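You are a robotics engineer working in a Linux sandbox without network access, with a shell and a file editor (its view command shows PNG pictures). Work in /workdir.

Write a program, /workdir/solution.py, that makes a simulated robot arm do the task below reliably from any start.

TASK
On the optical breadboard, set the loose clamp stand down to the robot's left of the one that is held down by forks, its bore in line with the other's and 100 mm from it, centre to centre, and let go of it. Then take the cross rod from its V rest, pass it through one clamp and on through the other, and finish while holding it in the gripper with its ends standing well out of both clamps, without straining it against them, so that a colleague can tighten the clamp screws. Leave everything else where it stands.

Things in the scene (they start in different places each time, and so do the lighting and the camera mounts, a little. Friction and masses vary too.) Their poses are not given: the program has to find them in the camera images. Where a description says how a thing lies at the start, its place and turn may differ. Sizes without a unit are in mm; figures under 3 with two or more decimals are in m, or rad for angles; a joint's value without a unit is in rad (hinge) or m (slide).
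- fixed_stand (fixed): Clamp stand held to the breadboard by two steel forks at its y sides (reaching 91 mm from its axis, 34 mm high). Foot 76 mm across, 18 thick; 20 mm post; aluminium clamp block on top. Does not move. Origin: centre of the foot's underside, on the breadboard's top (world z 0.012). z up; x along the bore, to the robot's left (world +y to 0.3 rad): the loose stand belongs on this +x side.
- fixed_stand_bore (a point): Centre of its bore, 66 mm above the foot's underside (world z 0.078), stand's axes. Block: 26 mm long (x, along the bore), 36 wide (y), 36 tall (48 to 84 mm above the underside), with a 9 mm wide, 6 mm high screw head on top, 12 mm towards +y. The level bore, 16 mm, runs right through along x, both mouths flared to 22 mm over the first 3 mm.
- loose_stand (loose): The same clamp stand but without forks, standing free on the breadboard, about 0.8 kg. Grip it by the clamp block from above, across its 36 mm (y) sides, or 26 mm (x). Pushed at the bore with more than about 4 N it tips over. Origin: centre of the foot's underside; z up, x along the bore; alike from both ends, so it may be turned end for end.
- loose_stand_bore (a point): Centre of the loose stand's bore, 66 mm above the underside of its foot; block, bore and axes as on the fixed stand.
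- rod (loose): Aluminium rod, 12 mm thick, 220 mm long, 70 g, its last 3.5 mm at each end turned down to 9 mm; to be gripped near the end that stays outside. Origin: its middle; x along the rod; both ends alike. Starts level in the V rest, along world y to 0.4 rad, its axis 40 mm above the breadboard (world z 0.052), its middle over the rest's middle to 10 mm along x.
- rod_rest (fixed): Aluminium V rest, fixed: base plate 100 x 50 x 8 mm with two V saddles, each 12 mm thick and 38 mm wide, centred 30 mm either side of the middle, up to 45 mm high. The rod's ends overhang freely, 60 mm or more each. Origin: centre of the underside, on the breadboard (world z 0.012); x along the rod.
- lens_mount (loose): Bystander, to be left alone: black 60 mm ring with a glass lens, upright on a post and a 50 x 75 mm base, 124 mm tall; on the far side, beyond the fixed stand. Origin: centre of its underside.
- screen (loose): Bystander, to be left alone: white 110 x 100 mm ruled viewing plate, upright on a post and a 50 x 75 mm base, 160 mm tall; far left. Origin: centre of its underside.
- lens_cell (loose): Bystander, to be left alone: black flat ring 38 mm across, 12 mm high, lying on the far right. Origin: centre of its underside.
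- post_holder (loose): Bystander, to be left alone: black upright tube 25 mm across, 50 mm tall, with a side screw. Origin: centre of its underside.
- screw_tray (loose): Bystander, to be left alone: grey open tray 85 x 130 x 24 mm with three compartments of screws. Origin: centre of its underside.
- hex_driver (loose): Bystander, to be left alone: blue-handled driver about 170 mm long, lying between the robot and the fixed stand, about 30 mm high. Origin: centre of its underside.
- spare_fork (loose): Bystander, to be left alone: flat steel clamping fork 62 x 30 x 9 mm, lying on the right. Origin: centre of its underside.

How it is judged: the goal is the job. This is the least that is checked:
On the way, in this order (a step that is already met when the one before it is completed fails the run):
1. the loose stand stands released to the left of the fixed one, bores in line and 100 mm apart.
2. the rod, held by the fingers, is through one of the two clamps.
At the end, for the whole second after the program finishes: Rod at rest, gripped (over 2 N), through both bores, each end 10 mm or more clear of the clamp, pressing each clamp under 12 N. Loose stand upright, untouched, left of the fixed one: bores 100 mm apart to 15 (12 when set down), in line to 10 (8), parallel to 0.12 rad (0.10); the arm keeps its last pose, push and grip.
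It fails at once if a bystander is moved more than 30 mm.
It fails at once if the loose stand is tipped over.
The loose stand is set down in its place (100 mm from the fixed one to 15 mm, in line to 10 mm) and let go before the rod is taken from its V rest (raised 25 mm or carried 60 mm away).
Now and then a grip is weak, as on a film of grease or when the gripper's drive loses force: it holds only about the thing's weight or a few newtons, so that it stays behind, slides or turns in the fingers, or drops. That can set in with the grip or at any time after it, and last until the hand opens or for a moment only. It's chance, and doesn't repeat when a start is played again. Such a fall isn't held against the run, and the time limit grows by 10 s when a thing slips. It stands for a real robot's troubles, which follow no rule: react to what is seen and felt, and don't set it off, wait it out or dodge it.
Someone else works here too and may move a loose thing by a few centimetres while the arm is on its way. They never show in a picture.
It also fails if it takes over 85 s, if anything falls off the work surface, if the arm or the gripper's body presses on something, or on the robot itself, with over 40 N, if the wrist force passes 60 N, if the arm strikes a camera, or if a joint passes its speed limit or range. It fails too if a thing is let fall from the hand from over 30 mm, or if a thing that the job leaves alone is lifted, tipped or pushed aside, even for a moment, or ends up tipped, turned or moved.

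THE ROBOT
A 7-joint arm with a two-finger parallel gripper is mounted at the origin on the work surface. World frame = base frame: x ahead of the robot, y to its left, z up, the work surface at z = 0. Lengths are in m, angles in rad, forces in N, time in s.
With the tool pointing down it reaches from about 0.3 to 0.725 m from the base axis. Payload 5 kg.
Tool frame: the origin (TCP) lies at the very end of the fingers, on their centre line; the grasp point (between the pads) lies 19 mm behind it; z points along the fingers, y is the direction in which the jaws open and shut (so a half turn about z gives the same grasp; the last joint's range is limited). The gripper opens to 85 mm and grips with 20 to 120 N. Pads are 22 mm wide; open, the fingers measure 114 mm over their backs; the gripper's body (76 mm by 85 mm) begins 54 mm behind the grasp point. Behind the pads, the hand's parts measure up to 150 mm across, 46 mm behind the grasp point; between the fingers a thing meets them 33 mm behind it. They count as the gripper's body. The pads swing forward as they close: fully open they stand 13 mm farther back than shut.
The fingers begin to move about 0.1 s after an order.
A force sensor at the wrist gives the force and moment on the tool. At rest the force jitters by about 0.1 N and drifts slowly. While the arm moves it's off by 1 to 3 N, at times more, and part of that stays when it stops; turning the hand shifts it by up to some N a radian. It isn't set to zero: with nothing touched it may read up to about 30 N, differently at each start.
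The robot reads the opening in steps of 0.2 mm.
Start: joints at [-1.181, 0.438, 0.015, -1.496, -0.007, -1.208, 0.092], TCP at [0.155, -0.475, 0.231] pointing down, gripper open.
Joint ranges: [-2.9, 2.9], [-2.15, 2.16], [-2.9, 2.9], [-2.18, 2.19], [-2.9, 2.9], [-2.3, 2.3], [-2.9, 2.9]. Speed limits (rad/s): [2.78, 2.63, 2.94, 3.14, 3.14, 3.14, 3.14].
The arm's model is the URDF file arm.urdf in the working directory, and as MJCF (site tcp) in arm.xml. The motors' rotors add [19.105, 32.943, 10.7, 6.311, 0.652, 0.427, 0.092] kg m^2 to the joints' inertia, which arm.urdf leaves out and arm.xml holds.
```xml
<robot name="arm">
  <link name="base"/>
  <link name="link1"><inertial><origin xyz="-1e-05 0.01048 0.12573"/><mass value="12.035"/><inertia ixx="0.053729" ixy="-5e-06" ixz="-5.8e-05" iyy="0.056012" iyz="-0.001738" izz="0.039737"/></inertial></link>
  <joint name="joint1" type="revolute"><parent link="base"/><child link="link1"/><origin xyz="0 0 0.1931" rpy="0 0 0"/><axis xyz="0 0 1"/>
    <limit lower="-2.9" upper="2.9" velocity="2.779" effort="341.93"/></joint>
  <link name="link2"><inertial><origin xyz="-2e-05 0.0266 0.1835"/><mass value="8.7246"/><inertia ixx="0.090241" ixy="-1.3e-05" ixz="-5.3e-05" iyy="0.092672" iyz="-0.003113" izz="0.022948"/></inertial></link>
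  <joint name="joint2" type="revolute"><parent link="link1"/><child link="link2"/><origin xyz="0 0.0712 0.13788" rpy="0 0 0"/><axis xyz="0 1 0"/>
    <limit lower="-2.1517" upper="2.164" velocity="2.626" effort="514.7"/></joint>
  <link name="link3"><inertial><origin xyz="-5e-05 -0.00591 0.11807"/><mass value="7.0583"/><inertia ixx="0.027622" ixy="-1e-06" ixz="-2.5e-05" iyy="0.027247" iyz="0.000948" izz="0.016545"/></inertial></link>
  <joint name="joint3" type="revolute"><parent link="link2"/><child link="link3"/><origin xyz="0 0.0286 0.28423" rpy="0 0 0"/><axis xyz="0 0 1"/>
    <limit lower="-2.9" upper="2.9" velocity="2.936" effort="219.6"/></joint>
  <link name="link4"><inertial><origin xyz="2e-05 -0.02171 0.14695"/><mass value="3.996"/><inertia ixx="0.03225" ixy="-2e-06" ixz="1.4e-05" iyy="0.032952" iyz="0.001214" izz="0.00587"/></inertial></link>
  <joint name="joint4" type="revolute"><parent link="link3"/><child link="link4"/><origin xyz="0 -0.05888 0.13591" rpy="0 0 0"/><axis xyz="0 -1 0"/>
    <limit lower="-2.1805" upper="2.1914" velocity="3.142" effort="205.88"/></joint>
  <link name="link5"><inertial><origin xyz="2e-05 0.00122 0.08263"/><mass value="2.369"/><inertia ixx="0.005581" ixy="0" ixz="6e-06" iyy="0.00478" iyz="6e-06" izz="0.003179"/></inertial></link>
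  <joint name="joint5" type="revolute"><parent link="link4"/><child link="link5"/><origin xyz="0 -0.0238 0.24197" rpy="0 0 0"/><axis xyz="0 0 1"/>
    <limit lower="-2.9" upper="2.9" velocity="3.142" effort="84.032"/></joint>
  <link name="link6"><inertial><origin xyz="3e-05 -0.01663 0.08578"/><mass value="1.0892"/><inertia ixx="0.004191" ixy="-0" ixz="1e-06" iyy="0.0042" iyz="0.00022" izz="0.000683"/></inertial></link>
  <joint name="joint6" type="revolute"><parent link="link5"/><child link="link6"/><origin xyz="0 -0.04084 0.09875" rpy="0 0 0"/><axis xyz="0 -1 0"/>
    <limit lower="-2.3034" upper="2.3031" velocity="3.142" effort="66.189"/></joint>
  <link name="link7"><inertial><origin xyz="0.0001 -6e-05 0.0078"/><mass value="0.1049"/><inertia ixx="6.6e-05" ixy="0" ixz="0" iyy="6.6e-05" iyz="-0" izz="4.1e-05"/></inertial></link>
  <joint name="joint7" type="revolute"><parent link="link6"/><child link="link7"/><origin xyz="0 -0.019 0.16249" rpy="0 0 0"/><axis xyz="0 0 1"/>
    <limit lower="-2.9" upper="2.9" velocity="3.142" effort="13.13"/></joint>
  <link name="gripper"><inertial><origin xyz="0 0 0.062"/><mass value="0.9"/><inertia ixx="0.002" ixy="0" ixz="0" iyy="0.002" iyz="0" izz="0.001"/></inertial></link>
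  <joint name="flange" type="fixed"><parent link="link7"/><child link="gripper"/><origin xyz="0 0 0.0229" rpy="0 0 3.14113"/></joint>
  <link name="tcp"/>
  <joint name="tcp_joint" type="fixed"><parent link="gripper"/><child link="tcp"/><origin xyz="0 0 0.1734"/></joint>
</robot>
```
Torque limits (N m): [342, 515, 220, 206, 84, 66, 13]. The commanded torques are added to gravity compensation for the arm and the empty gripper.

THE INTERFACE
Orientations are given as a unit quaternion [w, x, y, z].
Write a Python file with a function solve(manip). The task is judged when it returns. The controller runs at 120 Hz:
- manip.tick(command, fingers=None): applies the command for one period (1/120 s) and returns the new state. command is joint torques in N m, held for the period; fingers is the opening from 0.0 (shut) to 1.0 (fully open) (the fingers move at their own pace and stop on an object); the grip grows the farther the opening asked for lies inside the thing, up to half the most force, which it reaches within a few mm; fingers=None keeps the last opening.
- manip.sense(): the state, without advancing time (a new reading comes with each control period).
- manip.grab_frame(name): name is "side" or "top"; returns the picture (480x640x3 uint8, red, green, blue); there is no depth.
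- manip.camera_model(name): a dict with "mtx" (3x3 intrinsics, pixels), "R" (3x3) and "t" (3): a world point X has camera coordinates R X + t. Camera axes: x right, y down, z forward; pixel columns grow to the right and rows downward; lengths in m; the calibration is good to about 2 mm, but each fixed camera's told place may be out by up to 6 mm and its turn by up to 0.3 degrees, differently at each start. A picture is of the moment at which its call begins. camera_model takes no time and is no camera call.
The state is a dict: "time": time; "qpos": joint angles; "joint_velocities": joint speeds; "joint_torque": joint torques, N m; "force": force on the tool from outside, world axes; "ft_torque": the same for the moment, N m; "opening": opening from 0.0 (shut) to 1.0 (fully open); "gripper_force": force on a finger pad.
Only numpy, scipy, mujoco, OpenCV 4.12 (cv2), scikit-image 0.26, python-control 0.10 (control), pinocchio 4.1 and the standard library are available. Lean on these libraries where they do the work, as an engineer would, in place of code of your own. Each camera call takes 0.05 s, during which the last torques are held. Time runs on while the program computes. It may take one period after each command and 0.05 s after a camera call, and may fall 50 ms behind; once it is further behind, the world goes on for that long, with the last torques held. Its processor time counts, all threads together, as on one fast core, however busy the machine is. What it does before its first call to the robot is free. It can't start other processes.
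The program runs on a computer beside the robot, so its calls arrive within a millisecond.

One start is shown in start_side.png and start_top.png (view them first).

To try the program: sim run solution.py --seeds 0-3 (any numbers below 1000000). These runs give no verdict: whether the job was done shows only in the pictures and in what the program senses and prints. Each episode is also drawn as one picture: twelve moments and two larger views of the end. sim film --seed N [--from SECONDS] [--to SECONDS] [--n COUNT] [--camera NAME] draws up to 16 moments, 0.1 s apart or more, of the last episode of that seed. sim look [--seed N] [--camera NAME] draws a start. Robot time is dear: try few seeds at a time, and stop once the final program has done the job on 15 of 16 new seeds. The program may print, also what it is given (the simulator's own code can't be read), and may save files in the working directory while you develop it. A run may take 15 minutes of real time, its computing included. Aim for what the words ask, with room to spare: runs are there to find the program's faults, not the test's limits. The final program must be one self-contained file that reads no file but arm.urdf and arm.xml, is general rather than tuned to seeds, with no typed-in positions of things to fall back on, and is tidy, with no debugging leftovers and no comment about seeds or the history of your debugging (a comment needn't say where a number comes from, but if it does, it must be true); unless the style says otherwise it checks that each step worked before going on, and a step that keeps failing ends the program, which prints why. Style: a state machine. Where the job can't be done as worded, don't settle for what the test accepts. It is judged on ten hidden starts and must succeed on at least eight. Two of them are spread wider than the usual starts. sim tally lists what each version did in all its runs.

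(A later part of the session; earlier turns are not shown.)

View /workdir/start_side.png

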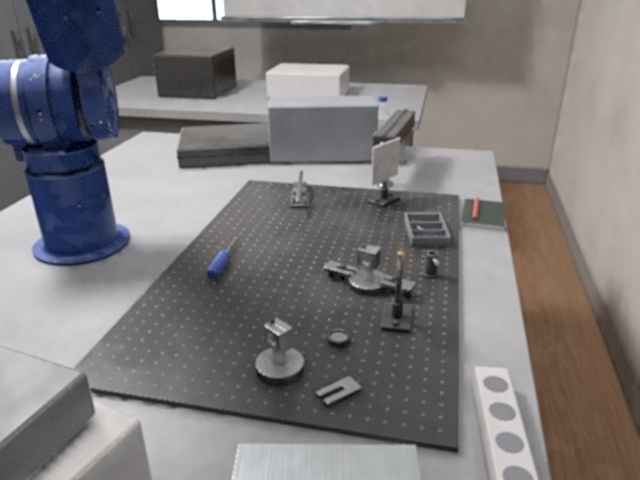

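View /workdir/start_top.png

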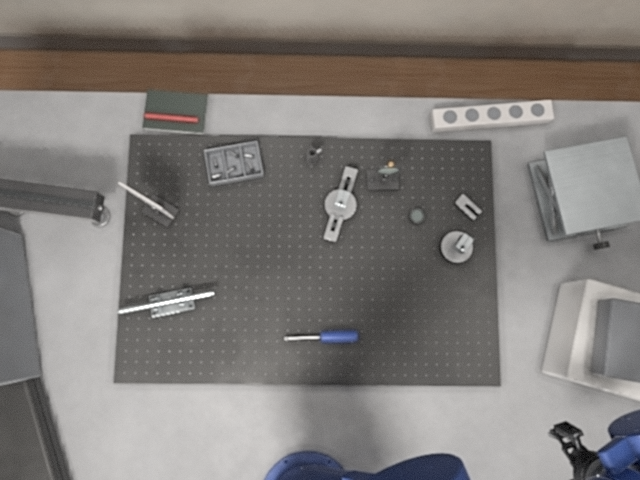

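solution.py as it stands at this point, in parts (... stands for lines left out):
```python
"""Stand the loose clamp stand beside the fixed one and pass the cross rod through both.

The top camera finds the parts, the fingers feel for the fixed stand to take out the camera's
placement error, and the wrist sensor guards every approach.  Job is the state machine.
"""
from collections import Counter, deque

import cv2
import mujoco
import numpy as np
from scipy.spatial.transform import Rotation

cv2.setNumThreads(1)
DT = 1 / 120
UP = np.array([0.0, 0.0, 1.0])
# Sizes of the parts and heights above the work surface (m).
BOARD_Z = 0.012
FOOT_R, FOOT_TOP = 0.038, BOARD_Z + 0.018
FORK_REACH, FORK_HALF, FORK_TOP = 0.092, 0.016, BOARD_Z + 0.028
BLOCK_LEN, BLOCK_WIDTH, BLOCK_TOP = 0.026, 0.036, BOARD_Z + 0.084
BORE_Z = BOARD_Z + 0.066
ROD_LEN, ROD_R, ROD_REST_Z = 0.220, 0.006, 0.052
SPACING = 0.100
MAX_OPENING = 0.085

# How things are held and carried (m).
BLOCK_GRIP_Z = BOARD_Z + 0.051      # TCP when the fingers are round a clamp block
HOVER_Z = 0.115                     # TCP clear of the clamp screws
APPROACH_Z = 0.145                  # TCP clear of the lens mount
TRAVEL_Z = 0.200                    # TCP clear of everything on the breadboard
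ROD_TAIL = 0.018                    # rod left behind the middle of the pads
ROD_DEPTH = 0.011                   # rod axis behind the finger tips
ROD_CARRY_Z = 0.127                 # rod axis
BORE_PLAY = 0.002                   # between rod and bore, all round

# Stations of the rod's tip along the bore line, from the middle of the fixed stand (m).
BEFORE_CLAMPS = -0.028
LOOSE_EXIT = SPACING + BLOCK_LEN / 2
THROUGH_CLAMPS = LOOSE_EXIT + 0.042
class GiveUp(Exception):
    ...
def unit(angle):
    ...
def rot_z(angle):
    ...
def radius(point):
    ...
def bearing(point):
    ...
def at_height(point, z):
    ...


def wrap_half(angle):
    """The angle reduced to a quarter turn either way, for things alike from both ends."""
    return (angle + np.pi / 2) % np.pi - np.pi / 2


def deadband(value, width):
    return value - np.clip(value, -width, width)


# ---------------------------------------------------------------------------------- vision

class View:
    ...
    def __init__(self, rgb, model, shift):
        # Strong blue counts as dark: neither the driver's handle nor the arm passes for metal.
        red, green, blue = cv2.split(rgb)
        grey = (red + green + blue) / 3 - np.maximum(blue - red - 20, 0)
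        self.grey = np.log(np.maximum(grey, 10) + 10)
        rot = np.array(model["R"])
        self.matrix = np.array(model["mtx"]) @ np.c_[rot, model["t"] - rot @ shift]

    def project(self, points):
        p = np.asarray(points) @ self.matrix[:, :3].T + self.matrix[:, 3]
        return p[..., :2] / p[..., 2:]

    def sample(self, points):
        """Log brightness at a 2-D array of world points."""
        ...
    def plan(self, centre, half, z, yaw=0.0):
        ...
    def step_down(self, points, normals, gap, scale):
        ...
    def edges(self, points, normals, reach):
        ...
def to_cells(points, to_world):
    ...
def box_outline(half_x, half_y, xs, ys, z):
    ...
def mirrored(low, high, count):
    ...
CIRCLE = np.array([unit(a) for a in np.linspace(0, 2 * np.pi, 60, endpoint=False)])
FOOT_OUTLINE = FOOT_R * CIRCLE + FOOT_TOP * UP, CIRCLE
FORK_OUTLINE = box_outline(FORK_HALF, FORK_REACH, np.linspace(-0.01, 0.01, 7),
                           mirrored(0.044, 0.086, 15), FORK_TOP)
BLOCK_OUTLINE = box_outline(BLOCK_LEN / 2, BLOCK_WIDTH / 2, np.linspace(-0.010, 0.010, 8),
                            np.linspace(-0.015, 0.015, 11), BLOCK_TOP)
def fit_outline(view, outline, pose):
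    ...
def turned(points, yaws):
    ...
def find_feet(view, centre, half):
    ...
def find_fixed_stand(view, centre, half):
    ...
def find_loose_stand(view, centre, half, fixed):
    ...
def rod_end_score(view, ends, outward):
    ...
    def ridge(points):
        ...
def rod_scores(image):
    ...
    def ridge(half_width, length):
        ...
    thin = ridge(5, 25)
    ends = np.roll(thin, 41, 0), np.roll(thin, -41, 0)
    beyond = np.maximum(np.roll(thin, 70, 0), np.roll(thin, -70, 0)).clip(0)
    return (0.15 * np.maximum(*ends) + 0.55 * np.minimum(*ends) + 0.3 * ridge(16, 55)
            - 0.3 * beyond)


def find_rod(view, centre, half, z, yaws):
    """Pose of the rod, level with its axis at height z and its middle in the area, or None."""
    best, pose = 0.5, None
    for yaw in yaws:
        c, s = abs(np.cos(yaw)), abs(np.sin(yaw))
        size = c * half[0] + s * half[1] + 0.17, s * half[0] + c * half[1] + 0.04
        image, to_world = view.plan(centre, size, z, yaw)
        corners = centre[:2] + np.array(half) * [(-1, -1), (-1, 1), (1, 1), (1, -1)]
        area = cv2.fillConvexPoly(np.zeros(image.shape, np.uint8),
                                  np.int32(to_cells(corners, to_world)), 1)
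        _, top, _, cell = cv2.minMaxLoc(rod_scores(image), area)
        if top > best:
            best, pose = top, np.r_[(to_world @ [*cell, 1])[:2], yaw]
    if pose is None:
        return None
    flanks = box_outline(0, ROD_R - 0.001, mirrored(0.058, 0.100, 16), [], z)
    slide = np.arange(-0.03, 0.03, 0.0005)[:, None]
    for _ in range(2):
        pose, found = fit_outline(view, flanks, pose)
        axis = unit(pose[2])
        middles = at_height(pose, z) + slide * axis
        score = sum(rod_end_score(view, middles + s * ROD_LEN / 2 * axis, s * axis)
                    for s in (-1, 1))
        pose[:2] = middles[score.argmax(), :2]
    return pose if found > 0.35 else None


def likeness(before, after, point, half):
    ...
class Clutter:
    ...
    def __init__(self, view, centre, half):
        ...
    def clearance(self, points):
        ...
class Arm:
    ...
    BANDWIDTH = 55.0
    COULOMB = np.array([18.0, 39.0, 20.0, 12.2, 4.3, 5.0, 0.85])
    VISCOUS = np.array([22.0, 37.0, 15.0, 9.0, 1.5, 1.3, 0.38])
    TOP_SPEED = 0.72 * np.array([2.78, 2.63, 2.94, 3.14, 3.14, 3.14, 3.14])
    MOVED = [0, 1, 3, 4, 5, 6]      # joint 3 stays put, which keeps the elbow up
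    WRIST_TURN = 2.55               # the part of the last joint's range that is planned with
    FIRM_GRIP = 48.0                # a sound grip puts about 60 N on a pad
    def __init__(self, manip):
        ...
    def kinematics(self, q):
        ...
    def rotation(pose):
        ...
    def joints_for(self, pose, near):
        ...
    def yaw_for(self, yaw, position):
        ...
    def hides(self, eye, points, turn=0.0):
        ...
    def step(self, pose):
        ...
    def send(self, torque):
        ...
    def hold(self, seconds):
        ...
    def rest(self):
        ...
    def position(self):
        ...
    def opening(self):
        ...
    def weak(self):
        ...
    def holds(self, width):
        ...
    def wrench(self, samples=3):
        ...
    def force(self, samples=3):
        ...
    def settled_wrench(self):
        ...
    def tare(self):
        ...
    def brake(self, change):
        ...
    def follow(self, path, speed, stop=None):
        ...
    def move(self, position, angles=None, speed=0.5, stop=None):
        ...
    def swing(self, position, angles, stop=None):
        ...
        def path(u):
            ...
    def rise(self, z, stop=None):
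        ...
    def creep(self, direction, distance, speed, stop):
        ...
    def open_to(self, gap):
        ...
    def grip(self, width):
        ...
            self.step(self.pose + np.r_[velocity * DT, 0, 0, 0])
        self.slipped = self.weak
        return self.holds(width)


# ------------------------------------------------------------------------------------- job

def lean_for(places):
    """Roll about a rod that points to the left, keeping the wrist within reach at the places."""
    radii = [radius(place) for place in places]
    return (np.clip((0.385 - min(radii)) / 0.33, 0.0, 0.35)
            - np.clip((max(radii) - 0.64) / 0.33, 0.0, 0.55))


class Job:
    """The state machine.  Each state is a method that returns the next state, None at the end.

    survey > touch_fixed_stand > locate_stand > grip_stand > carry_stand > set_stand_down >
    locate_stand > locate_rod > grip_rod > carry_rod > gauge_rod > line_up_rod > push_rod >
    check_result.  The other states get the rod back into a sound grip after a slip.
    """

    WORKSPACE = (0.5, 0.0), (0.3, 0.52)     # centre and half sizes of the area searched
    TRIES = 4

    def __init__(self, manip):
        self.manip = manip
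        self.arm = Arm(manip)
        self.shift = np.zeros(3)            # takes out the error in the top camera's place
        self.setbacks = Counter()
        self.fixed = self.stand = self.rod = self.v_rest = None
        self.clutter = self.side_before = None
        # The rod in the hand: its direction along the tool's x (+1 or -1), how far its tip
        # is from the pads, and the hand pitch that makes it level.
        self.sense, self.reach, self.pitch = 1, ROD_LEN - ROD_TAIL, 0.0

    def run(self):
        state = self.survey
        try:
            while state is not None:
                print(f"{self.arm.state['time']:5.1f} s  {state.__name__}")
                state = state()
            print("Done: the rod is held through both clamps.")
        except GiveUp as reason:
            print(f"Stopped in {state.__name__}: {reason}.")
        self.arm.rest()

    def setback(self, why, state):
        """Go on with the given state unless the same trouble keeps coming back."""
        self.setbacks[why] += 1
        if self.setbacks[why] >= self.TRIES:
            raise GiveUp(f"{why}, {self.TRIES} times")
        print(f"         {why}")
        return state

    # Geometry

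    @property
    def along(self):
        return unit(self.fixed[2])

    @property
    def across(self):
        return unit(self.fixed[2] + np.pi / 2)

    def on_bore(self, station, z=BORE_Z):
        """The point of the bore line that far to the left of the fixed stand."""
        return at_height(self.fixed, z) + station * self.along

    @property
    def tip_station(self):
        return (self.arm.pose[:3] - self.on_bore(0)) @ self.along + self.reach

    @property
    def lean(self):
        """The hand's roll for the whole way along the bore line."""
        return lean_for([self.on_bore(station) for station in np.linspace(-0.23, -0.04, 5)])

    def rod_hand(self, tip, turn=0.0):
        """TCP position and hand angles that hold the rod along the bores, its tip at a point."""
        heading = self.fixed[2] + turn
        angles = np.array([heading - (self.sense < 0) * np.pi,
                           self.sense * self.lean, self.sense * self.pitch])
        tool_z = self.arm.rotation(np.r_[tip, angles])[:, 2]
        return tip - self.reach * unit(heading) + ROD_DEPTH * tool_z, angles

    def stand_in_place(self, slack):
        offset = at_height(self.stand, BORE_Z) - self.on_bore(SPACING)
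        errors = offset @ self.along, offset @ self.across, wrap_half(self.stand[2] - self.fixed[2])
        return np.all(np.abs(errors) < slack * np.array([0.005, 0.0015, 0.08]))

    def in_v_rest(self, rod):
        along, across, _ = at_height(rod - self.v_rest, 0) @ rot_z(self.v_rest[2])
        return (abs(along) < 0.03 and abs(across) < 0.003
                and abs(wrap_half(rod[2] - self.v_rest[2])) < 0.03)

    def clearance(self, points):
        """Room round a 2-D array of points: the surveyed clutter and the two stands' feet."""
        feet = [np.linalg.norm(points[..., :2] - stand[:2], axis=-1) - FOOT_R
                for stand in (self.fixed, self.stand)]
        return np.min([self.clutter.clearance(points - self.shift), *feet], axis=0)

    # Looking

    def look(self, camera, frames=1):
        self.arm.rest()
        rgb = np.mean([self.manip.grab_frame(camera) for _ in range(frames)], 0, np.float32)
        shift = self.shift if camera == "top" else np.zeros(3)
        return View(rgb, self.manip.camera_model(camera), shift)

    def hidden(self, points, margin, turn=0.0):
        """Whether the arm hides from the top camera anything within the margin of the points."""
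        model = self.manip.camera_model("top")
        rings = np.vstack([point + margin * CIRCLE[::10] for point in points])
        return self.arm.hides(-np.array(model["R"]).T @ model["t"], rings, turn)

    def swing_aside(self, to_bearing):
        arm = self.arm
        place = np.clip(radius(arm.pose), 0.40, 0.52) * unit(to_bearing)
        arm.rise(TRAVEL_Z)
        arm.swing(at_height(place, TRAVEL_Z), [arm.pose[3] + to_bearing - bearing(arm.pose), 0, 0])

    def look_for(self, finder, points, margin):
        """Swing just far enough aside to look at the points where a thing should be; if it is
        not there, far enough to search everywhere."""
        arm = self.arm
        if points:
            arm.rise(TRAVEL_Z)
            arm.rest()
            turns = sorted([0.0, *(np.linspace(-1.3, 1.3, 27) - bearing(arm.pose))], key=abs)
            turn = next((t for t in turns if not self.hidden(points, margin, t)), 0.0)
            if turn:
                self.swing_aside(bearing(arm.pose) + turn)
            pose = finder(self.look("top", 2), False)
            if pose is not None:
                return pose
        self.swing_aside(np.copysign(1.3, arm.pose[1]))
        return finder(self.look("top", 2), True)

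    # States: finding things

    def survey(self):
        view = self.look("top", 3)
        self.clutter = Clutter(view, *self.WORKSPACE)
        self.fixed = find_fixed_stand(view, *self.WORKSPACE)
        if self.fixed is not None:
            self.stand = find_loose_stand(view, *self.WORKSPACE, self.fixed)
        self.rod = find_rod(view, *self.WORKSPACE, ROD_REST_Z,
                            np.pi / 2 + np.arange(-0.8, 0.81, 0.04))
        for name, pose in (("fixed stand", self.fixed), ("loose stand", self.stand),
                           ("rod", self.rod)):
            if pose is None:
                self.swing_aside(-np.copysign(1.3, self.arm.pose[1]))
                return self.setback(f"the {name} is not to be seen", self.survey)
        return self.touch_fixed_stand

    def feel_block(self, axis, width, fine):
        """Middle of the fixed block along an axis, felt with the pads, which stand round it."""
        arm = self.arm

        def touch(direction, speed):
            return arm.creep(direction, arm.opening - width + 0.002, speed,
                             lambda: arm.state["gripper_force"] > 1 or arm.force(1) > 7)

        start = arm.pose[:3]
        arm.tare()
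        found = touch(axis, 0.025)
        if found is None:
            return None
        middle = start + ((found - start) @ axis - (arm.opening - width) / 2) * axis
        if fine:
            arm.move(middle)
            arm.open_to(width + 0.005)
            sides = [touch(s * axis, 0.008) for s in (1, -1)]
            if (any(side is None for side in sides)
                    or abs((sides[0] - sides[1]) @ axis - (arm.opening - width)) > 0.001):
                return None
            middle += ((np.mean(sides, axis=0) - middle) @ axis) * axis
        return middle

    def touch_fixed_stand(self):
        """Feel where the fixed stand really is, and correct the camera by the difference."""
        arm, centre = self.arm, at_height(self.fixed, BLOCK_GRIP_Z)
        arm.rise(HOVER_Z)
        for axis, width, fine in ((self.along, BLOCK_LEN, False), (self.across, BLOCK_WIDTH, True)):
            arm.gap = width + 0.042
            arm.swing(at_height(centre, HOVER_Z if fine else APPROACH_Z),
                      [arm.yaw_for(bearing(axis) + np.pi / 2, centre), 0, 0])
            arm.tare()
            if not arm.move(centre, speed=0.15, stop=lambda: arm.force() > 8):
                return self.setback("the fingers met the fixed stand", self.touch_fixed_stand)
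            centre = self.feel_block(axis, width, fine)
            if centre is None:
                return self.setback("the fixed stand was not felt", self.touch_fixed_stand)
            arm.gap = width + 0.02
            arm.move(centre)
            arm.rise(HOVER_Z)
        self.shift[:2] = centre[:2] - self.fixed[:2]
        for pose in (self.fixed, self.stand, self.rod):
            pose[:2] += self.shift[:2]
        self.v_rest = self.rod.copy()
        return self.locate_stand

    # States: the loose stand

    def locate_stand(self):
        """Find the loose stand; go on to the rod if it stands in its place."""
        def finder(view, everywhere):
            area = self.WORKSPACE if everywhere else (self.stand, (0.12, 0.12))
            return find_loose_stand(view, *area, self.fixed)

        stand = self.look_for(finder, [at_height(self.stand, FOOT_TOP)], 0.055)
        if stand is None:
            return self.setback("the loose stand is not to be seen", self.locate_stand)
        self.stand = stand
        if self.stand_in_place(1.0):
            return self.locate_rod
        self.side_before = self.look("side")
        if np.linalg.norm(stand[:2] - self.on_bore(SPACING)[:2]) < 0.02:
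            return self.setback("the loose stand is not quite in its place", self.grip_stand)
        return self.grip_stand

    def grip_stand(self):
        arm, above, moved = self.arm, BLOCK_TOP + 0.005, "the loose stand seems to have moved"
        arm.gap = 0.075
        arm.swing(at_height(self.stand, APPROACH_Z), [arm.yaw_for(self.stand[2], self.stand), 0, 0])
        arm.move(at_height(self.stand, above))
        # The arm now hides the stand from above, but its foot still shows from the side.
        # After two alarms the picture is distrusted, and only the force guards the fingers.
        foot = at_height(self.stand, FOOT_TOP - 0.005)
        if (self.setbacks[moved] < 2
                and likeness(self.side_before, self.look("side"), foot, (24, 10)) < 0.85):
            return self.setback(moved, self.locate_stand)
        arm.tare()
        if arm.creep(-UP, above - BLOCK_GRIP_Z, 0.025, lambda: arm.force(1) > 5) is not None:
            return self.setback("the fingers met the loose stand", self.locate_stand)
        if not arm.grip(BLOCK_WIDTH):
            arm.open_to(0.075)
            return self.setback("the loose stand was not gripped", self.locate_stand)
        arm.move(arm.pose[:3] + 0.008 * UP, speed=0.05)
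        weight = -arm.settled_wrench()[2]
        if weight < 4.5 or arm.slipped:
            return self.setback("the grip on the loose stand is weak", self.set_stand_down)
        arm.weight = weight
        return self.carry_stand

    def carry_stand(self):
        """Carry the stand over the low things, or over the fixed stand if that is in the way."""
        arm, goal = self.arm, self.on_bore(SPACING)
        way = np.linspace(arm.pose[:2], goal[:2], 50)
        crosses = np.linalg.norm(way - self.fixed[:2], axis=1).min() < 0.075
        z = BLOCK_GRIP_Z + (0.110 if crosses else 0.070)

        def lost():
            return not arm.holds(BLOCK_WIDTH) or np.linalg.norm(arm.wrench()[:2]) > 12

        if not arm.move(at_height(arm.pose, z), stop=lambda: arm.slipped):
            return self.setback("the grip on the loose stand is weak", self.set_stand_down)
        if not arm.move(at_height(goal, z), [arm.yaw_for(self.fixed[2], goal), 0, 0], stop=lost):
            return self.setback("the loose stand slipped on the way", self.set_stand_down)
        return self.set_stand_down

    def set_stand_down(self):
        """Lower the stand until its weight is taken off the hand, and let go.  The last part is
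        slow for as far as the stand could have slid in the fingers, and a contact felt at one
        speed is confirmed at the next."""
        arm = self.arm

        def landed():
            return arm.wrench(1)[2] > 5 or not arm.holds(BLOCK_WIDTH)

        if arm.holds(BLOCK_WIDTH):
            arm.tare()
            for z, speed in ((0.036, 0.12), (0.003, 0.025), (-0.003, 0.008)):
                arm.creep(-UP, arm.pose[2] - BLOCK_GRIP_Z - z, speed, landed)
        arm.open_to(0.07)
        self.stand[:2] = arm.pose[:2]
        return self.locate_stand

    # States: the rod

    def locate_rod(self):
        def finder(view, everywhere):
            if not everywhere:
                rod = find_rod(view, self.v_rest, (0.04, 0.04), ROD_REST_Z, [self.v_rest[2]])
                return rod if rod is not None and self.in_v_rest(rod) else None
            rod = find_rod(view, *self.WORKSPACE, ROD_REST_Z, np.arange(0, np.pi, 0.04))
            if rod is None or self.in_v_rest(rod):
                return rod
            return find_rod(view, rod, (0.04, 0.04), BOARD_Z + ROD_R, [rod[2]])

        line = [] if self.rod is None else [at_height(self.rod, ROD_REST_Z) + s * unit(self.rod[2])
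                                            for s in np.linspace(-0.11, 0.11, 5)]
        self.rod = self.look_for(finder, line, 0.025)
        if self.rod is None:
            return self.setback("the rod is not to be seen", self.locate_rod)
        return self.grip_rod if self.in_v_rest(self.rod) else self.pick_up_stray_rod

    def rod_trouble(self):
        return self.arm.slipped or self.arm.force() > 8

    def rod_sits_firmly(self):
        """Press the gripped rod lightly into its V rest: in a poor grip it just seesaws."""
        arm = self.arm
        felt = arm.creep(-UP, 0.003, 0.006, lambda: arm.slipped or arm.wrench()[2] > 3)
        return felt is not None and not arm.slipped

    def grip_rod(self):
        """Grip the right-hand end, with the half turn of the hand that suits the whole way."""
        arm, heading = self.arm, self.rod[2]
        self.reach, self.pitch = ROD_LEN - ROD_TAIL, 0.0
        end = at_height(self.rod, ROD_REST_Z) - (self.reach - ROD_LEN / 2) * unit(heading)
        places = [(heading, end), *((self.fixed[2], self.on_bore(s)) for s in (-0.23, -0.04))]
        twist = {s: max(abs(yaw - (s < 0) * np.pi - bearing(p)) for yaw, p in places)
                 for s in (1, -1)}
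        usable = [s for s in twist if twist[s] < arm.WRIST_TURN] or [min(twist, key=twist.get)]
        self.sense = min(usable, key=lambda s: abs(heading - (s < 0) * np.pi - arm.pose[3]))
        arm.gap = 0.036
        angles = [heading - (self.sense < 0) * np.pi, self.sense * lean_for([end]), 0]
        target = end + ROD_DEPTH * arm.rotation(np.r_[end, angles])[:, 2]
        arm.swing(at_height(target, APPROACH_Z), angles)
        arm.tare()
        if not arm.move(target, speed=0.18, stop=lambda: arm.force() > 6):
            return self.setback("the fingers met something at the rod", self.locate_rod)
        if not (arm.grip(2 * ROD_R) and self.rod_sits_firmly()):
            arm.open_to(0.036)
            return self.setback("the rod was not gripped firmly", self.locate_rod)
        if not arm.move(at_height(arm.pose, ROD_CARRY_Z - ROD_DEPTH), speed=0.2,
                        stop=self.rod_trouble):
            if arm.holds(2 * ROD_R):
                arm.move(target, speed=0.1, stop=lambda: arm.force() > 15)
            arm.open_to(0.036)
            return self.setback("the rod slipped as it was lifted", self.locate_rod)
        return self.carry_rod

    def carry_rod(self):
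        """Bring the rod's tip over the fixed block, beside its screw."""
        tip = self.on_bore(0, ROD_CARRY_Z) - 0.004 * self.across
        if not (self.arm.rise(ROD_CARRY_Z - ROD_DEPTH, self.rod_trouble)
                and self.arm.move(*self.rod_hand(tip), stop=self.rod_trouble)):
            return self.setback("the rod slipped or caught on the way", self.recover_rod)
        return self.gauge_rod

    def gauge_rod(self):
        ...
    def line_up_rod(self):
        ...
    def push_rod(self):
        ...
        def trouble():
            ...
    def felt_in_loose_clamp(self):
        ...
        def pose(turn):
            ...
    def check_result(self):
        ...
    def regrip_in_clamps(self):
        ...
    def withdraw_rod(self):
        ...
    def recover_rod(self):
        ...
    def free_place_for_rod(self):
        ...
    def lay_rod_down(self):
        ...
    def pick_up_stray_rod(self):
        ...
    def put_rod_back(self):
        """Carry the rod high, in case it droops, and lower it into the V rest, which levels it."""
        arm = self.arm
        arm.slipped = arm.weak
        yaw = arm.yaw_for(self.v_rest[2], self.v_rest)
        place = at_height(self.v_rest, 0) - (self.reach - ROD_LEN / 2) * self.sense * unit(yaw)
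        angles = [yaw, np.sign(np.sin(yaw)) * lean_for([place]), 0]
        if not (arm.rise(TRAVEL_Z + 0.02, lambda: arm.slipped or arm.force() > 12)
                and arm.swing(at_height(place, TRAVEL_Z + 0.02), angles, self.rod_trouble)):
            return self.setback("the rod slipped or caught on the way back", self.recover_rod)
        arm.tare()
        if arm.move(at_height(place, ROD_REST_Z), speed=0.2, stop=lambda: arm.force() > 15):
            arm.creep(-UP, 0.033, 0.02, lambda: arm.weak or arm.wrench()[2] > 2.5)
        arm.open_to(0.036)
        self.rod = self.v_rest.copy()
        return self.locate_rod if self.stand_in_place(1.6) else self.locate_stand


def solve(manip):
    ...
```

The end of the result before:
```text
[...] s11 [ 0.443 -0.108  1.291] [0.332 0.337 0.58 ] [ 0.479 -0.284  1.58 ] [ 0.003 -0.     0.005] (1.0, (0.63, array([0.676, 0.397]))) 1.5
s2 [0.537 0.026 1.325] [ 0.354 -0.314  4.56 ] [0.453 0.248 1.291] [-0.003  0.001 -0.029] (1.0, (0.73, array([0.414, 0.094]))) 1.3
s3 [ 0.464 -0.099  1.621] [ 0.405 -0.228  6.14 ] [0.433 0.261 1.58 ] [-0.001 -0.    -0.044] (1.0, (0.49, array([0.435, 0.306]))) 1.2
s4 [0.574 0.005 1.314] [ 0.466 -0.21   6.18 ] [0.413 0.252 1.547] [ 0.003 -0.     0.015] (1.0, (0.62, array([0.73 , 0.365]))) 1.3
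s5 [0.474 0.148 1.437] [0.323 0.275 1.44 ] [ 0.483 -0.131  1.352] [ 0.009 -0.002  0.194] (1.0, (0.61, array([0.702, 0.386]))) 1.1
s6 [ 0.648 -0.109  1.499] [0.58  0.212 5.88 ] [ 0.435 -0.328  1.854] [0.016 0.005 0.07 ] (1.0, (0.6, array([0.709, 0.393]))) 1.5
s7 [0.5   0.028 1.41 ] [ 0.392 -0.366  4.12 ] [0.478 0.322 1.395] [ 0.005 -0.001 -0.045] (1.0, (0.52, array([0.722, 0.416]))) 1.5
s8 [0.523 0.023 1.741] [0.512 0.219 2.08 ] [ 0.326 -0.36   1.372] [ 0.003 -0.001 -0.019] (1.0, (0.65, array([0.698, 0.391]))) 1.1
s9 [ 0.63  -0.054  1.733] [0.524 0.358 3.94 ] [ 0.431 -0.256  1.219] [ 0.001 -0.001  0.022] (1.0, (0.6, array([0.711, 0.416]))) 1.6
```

```bash
cd /workdir; python - <<'E'
s=open('solution.py').read()
def rep(a,b,n=1):
    global s
    assert s.count(a)==n,a
    s=s.replace(a,b)
rep("from collections import Counter, deque\n","import copy\nfrom collections import Counter, deque\n")
rep("ROD_DEPTH = 0.011","ROD_DEPTH = 0.009")
rep("SPACING = 0.100\n","POST_R, REST_PLATE = 0.010, (0.050, 0.025)\nSPACING = 0.100\n")
rep('''def deadband(''','''def box_distance(points, pose, half):
    """Distance in plan from points to a rectangle at a pose (x, y, yaw)."""
    local = (points[..., :2] - pose[:2]) @ rot_z(pose[2])[:2, :2]
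    return np.linalg.norm((np.abs(local) - half).clip(0), axis=-1)


def deadband(''')
rep('''    def project(self, points):''','''    def changes_since(self, earlier):
        """A view in which whatever has not changed is blank."""
        changes = copy.copy(self)
        changes.grey = self.grey - earlier.grey
        return changes

    def project(self, points):''')
rep('''def find_rod(view, centre, half, z, yaws):''','''def find_rod(view, centre, half, z, yaws, least_score=0.5):''')
rep("best, pose = 0.5, None","best, pose = least_score, None")
rep("np.pi / 2 + np.arange(-0.8, 0.81, 0.04))","np.pi / 2 + np.arange(-0.8, 0.81, 0.04), 0.75)")
rep("self.clutter = self.side_before = None","self.first_view = self.clutter = self.side_before = None")
rep('''        view = self.look("top", 3)
''','''        view = self.first_view = self.look("top", 3)
''')
rep('''is not to be seen", self.survey)
        return self.touch_fixed_stand
''','''is not to be seen", self.survey)
        self.v_rest = self.rod.copy()
        foot_room, rod_room = self.room_for_stand(self.on_bore(SPACING))
        if foot_room < -0.01 or rod_room < POST_R:
            raise GiveUp("the V rest or its rod takes up the place meant for the loose stand")
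        return self.touch_fixed_stand
''')
rep('''        for pose in (self.fixed, self.stand, self.rod):
            pose[:2] += self.shift[:2]
        self.v_rest = self.rod.copy()
''','''        for pose in (self.fixed, self.stand, self.rod, self.v_rest):
            pose[:2] += self.shift[:2]
''')
rep('''    # Looking
''','''    def room_for_stand(self, points):
        """For the loose stand at the points: the gap between its foot and the fixtures, and the
        distance from its axis to the rod in the V rest."""
        fixtures = np.min([box_distance(points, self.fixed, (0, 0)) - FOOT_R,
                           box_distance(points, self.fixed, (FORK_HALF, FORK_REACH)),
                           box_distance(points, self.v_rest, REST_PLATE)], axis=0)
        rod = box_distance(points, self.v_rest, (ROD_LEN / 2 - 0.003, 0)) - ROD_R
        return fixtures - FOOT_R, rod

    def way_under_rod(self):
        """Where to lower the loose stand so that it can slide in under the overhanging rod."""
        goal = self.on_bore(SPACING)
        moves = np.vstack([CIRCLE * length for length in np.arange(0.01, 0.11, 0.005)])
        foot, rod = self.room_for_stand(goal + np.linspace(moves, 0, 20, axis=1))
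        tightest = np.min([foot, rod - POST_R], axis=0).clip(None, 0.008)
        score = (3 * tightest.mean(axis=1) + 3 * tightest.min(axis=1)
                 + np.minimum(rod[:, 0] - FOOT_R, 0.008) - 0.05 * np.linalg.norm(moves, axis=1)
                 + 0.2 * np.minimum(self.clutter.clearance(goal + moves[None] - self.shift)[0],
                                    FOOT_R + 0.005))
        return goal + moves[score.argmax()]

    # Looking
''')
a=s.index("    def carry_stand(");b=s.index("    # States: the rod")
s=s[:a]+'''    def carry_stand(self):
        """Carry the stand over the low things, or over the fixed stand if that is in the way."""
        arm, goal = self.arm, self.on_bore(SPACING)
        if np.linalg.norm(arm.pose[:2] - goal[:2]) < 0.02:
            return self.slide_stand_in
        overhung = self.room_for_stand(goal)[1] < FOOT_R + 0.004
        if overhung:
            goal = self.way_under_rod()
        way = np.linspace(arm.pose[:2], goal[:2], 50)
        crosses = np.linalg.norm(way - self.fixed[:2], axis=1).min() < 0.075
        z = BLOCK_GRIP_Z + (0.110 if crosses else 0.070)

        def lost():
            return not arm.holds(BLOCK_WIDTH) or np.linalg.norm(arm.wrench()[:2]) > 15

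        if not arm.move(at_height(arm.pose, z), stop=lambda: arm.slipped):
            return self.setback("the grip on the loose stand is weak", self.set_stand_down)
        if not arm.move(at_height(goal, z), [arm.yaw_for(self.fixed[2], goal), 0, 0], stop=lost):
            return self.setback("the loose stand slipped on the way", self.set_stand_down)
        return self.slide_stand_in if overhung else self.set_stand_down

    def lower_stand(self, lift):
        """Lower the stand to that height over the breadboard, or until its weight is taken off
        the hand.  The move is slow for as far as the stand could have slid in the fingers, and
        a contact felt at one speed is confirmed at the next."""
        arm = self.arm

        def landed():
            return arm.wrench(1)[2] > 5 or not arm.holds(BLOCK_WIDTH)

        arm.tare()
        for z, speed in ((0.036, 0.12), (0.003, 0.025), (lift, 0.008)):
            arm.creep(-UP, arm.pose[2] - BLOCK_GRIP_Z - z, speed, landed)

    def slide_stand_in(self):
        """Move the stand the last bit of the way just clear of the breadboard."""
        arm, goal = self.arm, self.on_bore(SPACING)
        self.lower_stand(0.003)
        if not arm.move(at_height(goal, arm.pose[2]), [arm.yaw_for(self.fixed[2], goal), 0, 0],
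                        0.04, lambda: arm.force() > 5 or not arm.holds(BLOCK_WIDTH)):
            return self.setback("the loose stand was held up", self.set_stand_down)
        return self.set_stand_down

    def set_stand_down(self):
        if self.arm.holds(BLOCK_WIDTH):
            self.lower_stand(-0.003)
        self.arm.open_to(0.07)
        self.stand[:2] = self.arm.pose[:2]
        return self.locate_stand

'''+s[b:]
a=s.index("            if not everywhere:\n                rod = find_rod");b=s.index("        line = [] if")
s=s[:a]+'''            rod = find_rod(view, self.v_rest, (0.04, 0.04), ROD_REST_Z, [self.v_rest[2]])
            if rod is not None and self.in_v_rest(rod):
                return rod
            if everywhere:
                return find_rod(view.changes_since(self.first_view), *self.WORKSPACE,
                                BOARD_Z + ROD_R, np.arange(0, np.pi, 0.04))
            return None

'''+s[b:]
rep("return self.arm.slipped or self.arm.force() > 8","return self.arm.slipped or self.arm.force() > 14")
rep("arm.rise(TRAVEL_Z + 0.02, lambda: arm.slipped or arm.force() > 12)","arm.rise(TRAVEL_Z + 0.02, self.rod_trouble)")
a=s.index("    def grip_rod(");b=s.index("    def carry_rod(")
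s=s[:a]+'''    def choose_sense(self, heading, end):
        """The half turn of the hand that keeps the wrist in range from the V rest to the clamps."""
        places = [(heading, end), *((self.fixed[2], self.on_bore(s)) for s in (-0.23, -0.04))]
        twist = {s: max(abs(yaw - (s < 0) * np.pi - bearing(place)) for yaw, place in places)
                 for s in (1, -1)}
        usable = [s for s in twist if twist[s] < Arm.WRIST_TURN] or [min(twist, key=twist.get)]
        return min(usable, key=lambda s: abs(heading - (s < 0) * np.pi - self.arm.pose[3]))

    def grip_rod(self):
        """Grip the right-hand end; if a stand crowds that end, grip the other, draw the rod away
        from the stand, and leave it to the carry to turn the rod round."""
        arm, heading = self.arm, self.rod[2]
        self.reach, self.pitch = ROD_LEN - ROD_TAIL, 0.0
        middle, offset = at_height(self.rod, ROD_REST_Z), (ROD_LEN / 2 - ROD_TAIL) * unit(heading)
        end = middle - offset
        crowded = min(radius(end - self.on_bore(s)) for s in (0, SPACING)) < 0.06
        if crowded:
            end, heading = middle + offset, heading + np.pi
        self.sense = self.choose_sense(heading, end)
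        yaw = heading - (self.sense < 0) * np.pi
        angles = [yaw, np.sign(np.sin(yaw)) * lean_for([end]), 0]
        target = end + ROD_DEPTH * arm.rotation(np.r_[end, angles])[:, 2]
        arm.gap = 0.036
        arm.swing(at_height(target, APPROACH_Z), angles)
        arm.tare()
        if not arm.move(target, speed=0.18, stop=lambda: arm.force() > 6):
            return self.setback("the fingers met something at the rod", self.locate_rod)
        if not (arm.grip(2 * ROD_R) and self.rod_sits_firmly()):
            arm.open_to(0.036)
            return self.setback("the rod was not gripped firmly", self.locate_rod)
        way = [target + 0.001 * UP - 0.03 * unit(heading)] if crowded else [target]
        way.append(at_height(way[0], ROD_CARRY_Z - ROD_DEPTH))
        if not all(arm.move(point, speed=0.2, stop=self.rod_trouble) for point in way):
            if arm.holds(2 * ROD_R):
                all(arm.move(point, speed=0.1, stop=lambda: arm.force() > 15)
                    for point in (way[0], target))
            arm.open_to(0.036)
            return self.setback("the rod slipped as it was lifted", self.locate_rod)
        return self.carry_rod

'''+s[b:]
a=s.index("def lean_for(");b=s.index("class Job:")
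s=s[:a]+'''def lean_for(places):
    """Roll about a rod that points to the left.  It keeps the wrist within reach at the places
    and, far out, leans the hand away from the tall things at the back of the breadboard."""
    near, far = min(map(radius, places)), max(map(radius, places))
    if near < 0.385:
        return min((0.385 - near) / 0.33, 0.35)
    return -np.clip((far - 0.58) / 0.25, 0.0, min((near - 0.385) / 0.33, 0.55))


'''+s[b:]
rep('''    check_result.  The other states get the rod back into a sound grip after a slip.
''','''    check_result.  slide_stand_in is for tight places; the other states get the rod back into a
    sound grip after a slip.
''')
rep('''        way = [target + 0.001 * UP - 0.03 * unit(heading)] if crowded else [target]
        way.append(at_height(way[0], ROD_CARRY_Z - ROD_DEPTH))
        if not all(arm.move(point, speed=0.2, stop=self.rod_trouble) for point in way):
            if arm.holds(2 * ROD_R):
                all(arm.move(point, speed=0.1, stop=lambda: arm.force() > 15)
                    for point in (way[0], target))
''','''        clear = target + 0.001 * UP - crowded * 0.03 * unit(heading)
        if not (arm.move(clear, speed=0.1, stop=self.rod_trouble)
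                and arm.move(at_height(clear, ROD_CARRY_Z - ROD_DEPTH), speed=0.2,
                             stop=self.rod_trouble)):
            if arm.holds(2 * ROD_R):
                for point in (clear, target):
                    arm.move(point, speed=0.1, stop=lambda: arm.force() > 15)
''')
open('solution.py','w').write(s)
E
awk 'length>100' solution.py
cat > dev/dry.py <<'E'
"""Kinematic dry run: reach, joint range and timing over widely spread layouts."""
import sys,io,contextlib; sys.path.insert(0,'/workdir')
import solution as S, numpy as np
from solution import *
d=np.load('data/s0.npz')
class M:
    def sense(s): return dict(time=0,qpos=np.array([-1.181,0.438,0.015,-1.496,-0.007,-1.208,0.092]),force=np.zeros(3),ft_torque=np.zeros(3),opening=1,gripper_force=60)
    def camera_model(s,n): return dict(mtx=d[n+'_mtx'],R=d[n+'_R'],t=d[n+'_t'])
S.DT=1/30
class A(Arm):
    vmax=0
    def step(s,pose):
        q=s.joints_for(pose,s.q);s.vmax=max(s.vmax,(abs(q-s.q)/S.DT/s.TOP_SPEED*.72).max());s.q=q;s.pose=np.array(pose);s.state.update(qpos=q,time=s.state['time']+S.DT)
    def send(s,t):pass
    def holds(s,w):return True
    def settled_wrench(s): return np.array([0,0,-8.,0,0,0])*(s.gap>.02)
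    def tare(s):pass
S.Arm=A;S.likeness=lambda*a:1
class C:
    def clearance(s,p): return np.ones(p.shape[:-1])
class J(Job):
    def look(s,*a):return None
    def feel_block(s,*a):return s.arm.pose[:3]
    def rod_sits_firmly(s):return True
    def survey(s):
        s.v_rest=s.rod.copy();s.clutter=C()
        f,r=s.room_for_stand(s.on_bore(.1))
        if f<-.01 or r<.01: raise GiveUp('occupied')
        return s.touch_fixed_stand
    def look_for(s,finder,pts,m):
        st='stand' in finder.__qualname__
        if st and radius(s.stand-s.on_bore(.1))<.005: s.stand[2]=s.fixed[2]
        return Job.look_for(s,lambda v,e:(s.stand if st else s.rod).copy(),pts,m)
    def gauge_rod(s):
        if s.rec: s.rec=0;return s.put_rod_back
        return s.line_up_rod
    def check_result(s):return None
def one(i):
    r=np.random.default_rng(i);j=J(M());j.rec=i%2
    while 1:
        side=r.choice([-1,1])
        j.fixed=np.array([r.uniform(.41,.71),r.uniform(-.16,.18),np.pi/2+r.uniform(-.35,.35)])
        j.stand=np.array([r.uniform(.29,.63),side*r.uniform(.14,.4),r.uniform(0,6.28)])
        j.rod=np.array([r.uniform(.3,.6),-side*r.uniform(.12,.41),np.pi/2+r.uniform(-.45,.45)])
        if radius(j.stand)<.725 and radius(j.on_bore(.1))<.725 and radius(j.fixed)<.725 and radius(j.stand-j.fixed)>.12 and radius(j.rod-j.fixed)>.13:break
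    o=io.StringIO();L=[x.round(2) for x in(j.fixed,j.stand,j.rod)]
    with contextlib.redirect_stdout(o): j.run()
    return o.getvalue().splitlines()[-1],L,j.arm.vmax,'slide' in o.getvalue()
from multiprocessing import Pool
with Pool(4) as p: R=p.map(one,range(400))
for r in R:
    if not r[0].startswith('Done') and 'occupied' not in r[0]: print(r[:2])
print(sum(r[0].startswith('Done') for r in R),sum('occupied' in r[0] for r in R),sum(r[3] for r in R),max(r[2] for r in R))
E
time OMP_NUM_THREADS=1 python dev/dry.py
```

```text
multiprocessing.pool.RemoteTraceback: 
"""
Traceback (most recent call last):
  File "/workdir/dev/dry.py", line 47, in one
    with contextlib.redirect_stdout(o): j.run()
                                        ~~~~~^^
  File "/workdir/solution.py", line 599, in run
    self.arm.rest()
    ~~~~~~~~~~~~~^^
  File "/workdir/solution.py", line 432, in rest
    self.hold(0.05)
    ~~~~~~~~~^^^^^^
  File "/workdir/solution.py", line 428, in hold
    self.step(self.pose)
    ~~~~~~~~~^^^^^^^^^^^
  File "/workdir/dev/dry.py", line 13, in step
    q=s.joints_for(pose,s.q);s.vmax=max(s.vmax,(abs(q-s.q)/S.DT/s.TOP_SPEED*.72).max());s.q=q;s.pose=np.array(pose);s.state.update(qpos=q,time=s.state['time']+S.DT)
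  File "/workdir/solution.py", line 375, in joints_for
    raise GiveUp(f"the pose {np.round(pose, 3)} is out of reach")
solution.GiveUp: the pose [ 0.688 -0.142  0.07  -1.795  0.55   0.   ] is out of reach
"""

The above exception was the direct cause of the following exception:

Traceback (most recent call last):
  File "/workdir/dev/dry.py", line 50, in <module>
    with Pool(4) as p: R=p.map(one,range(400))
                         ~~~~~^^^^^^^^^^^^^^^^
solution.GiveUp: the pose [ 0.688 -0.142  0.07  -1.795  0.55   0.   ] is out of reach

real	1m52.557s
user	6m51.578s
sys	0m0.579s
```

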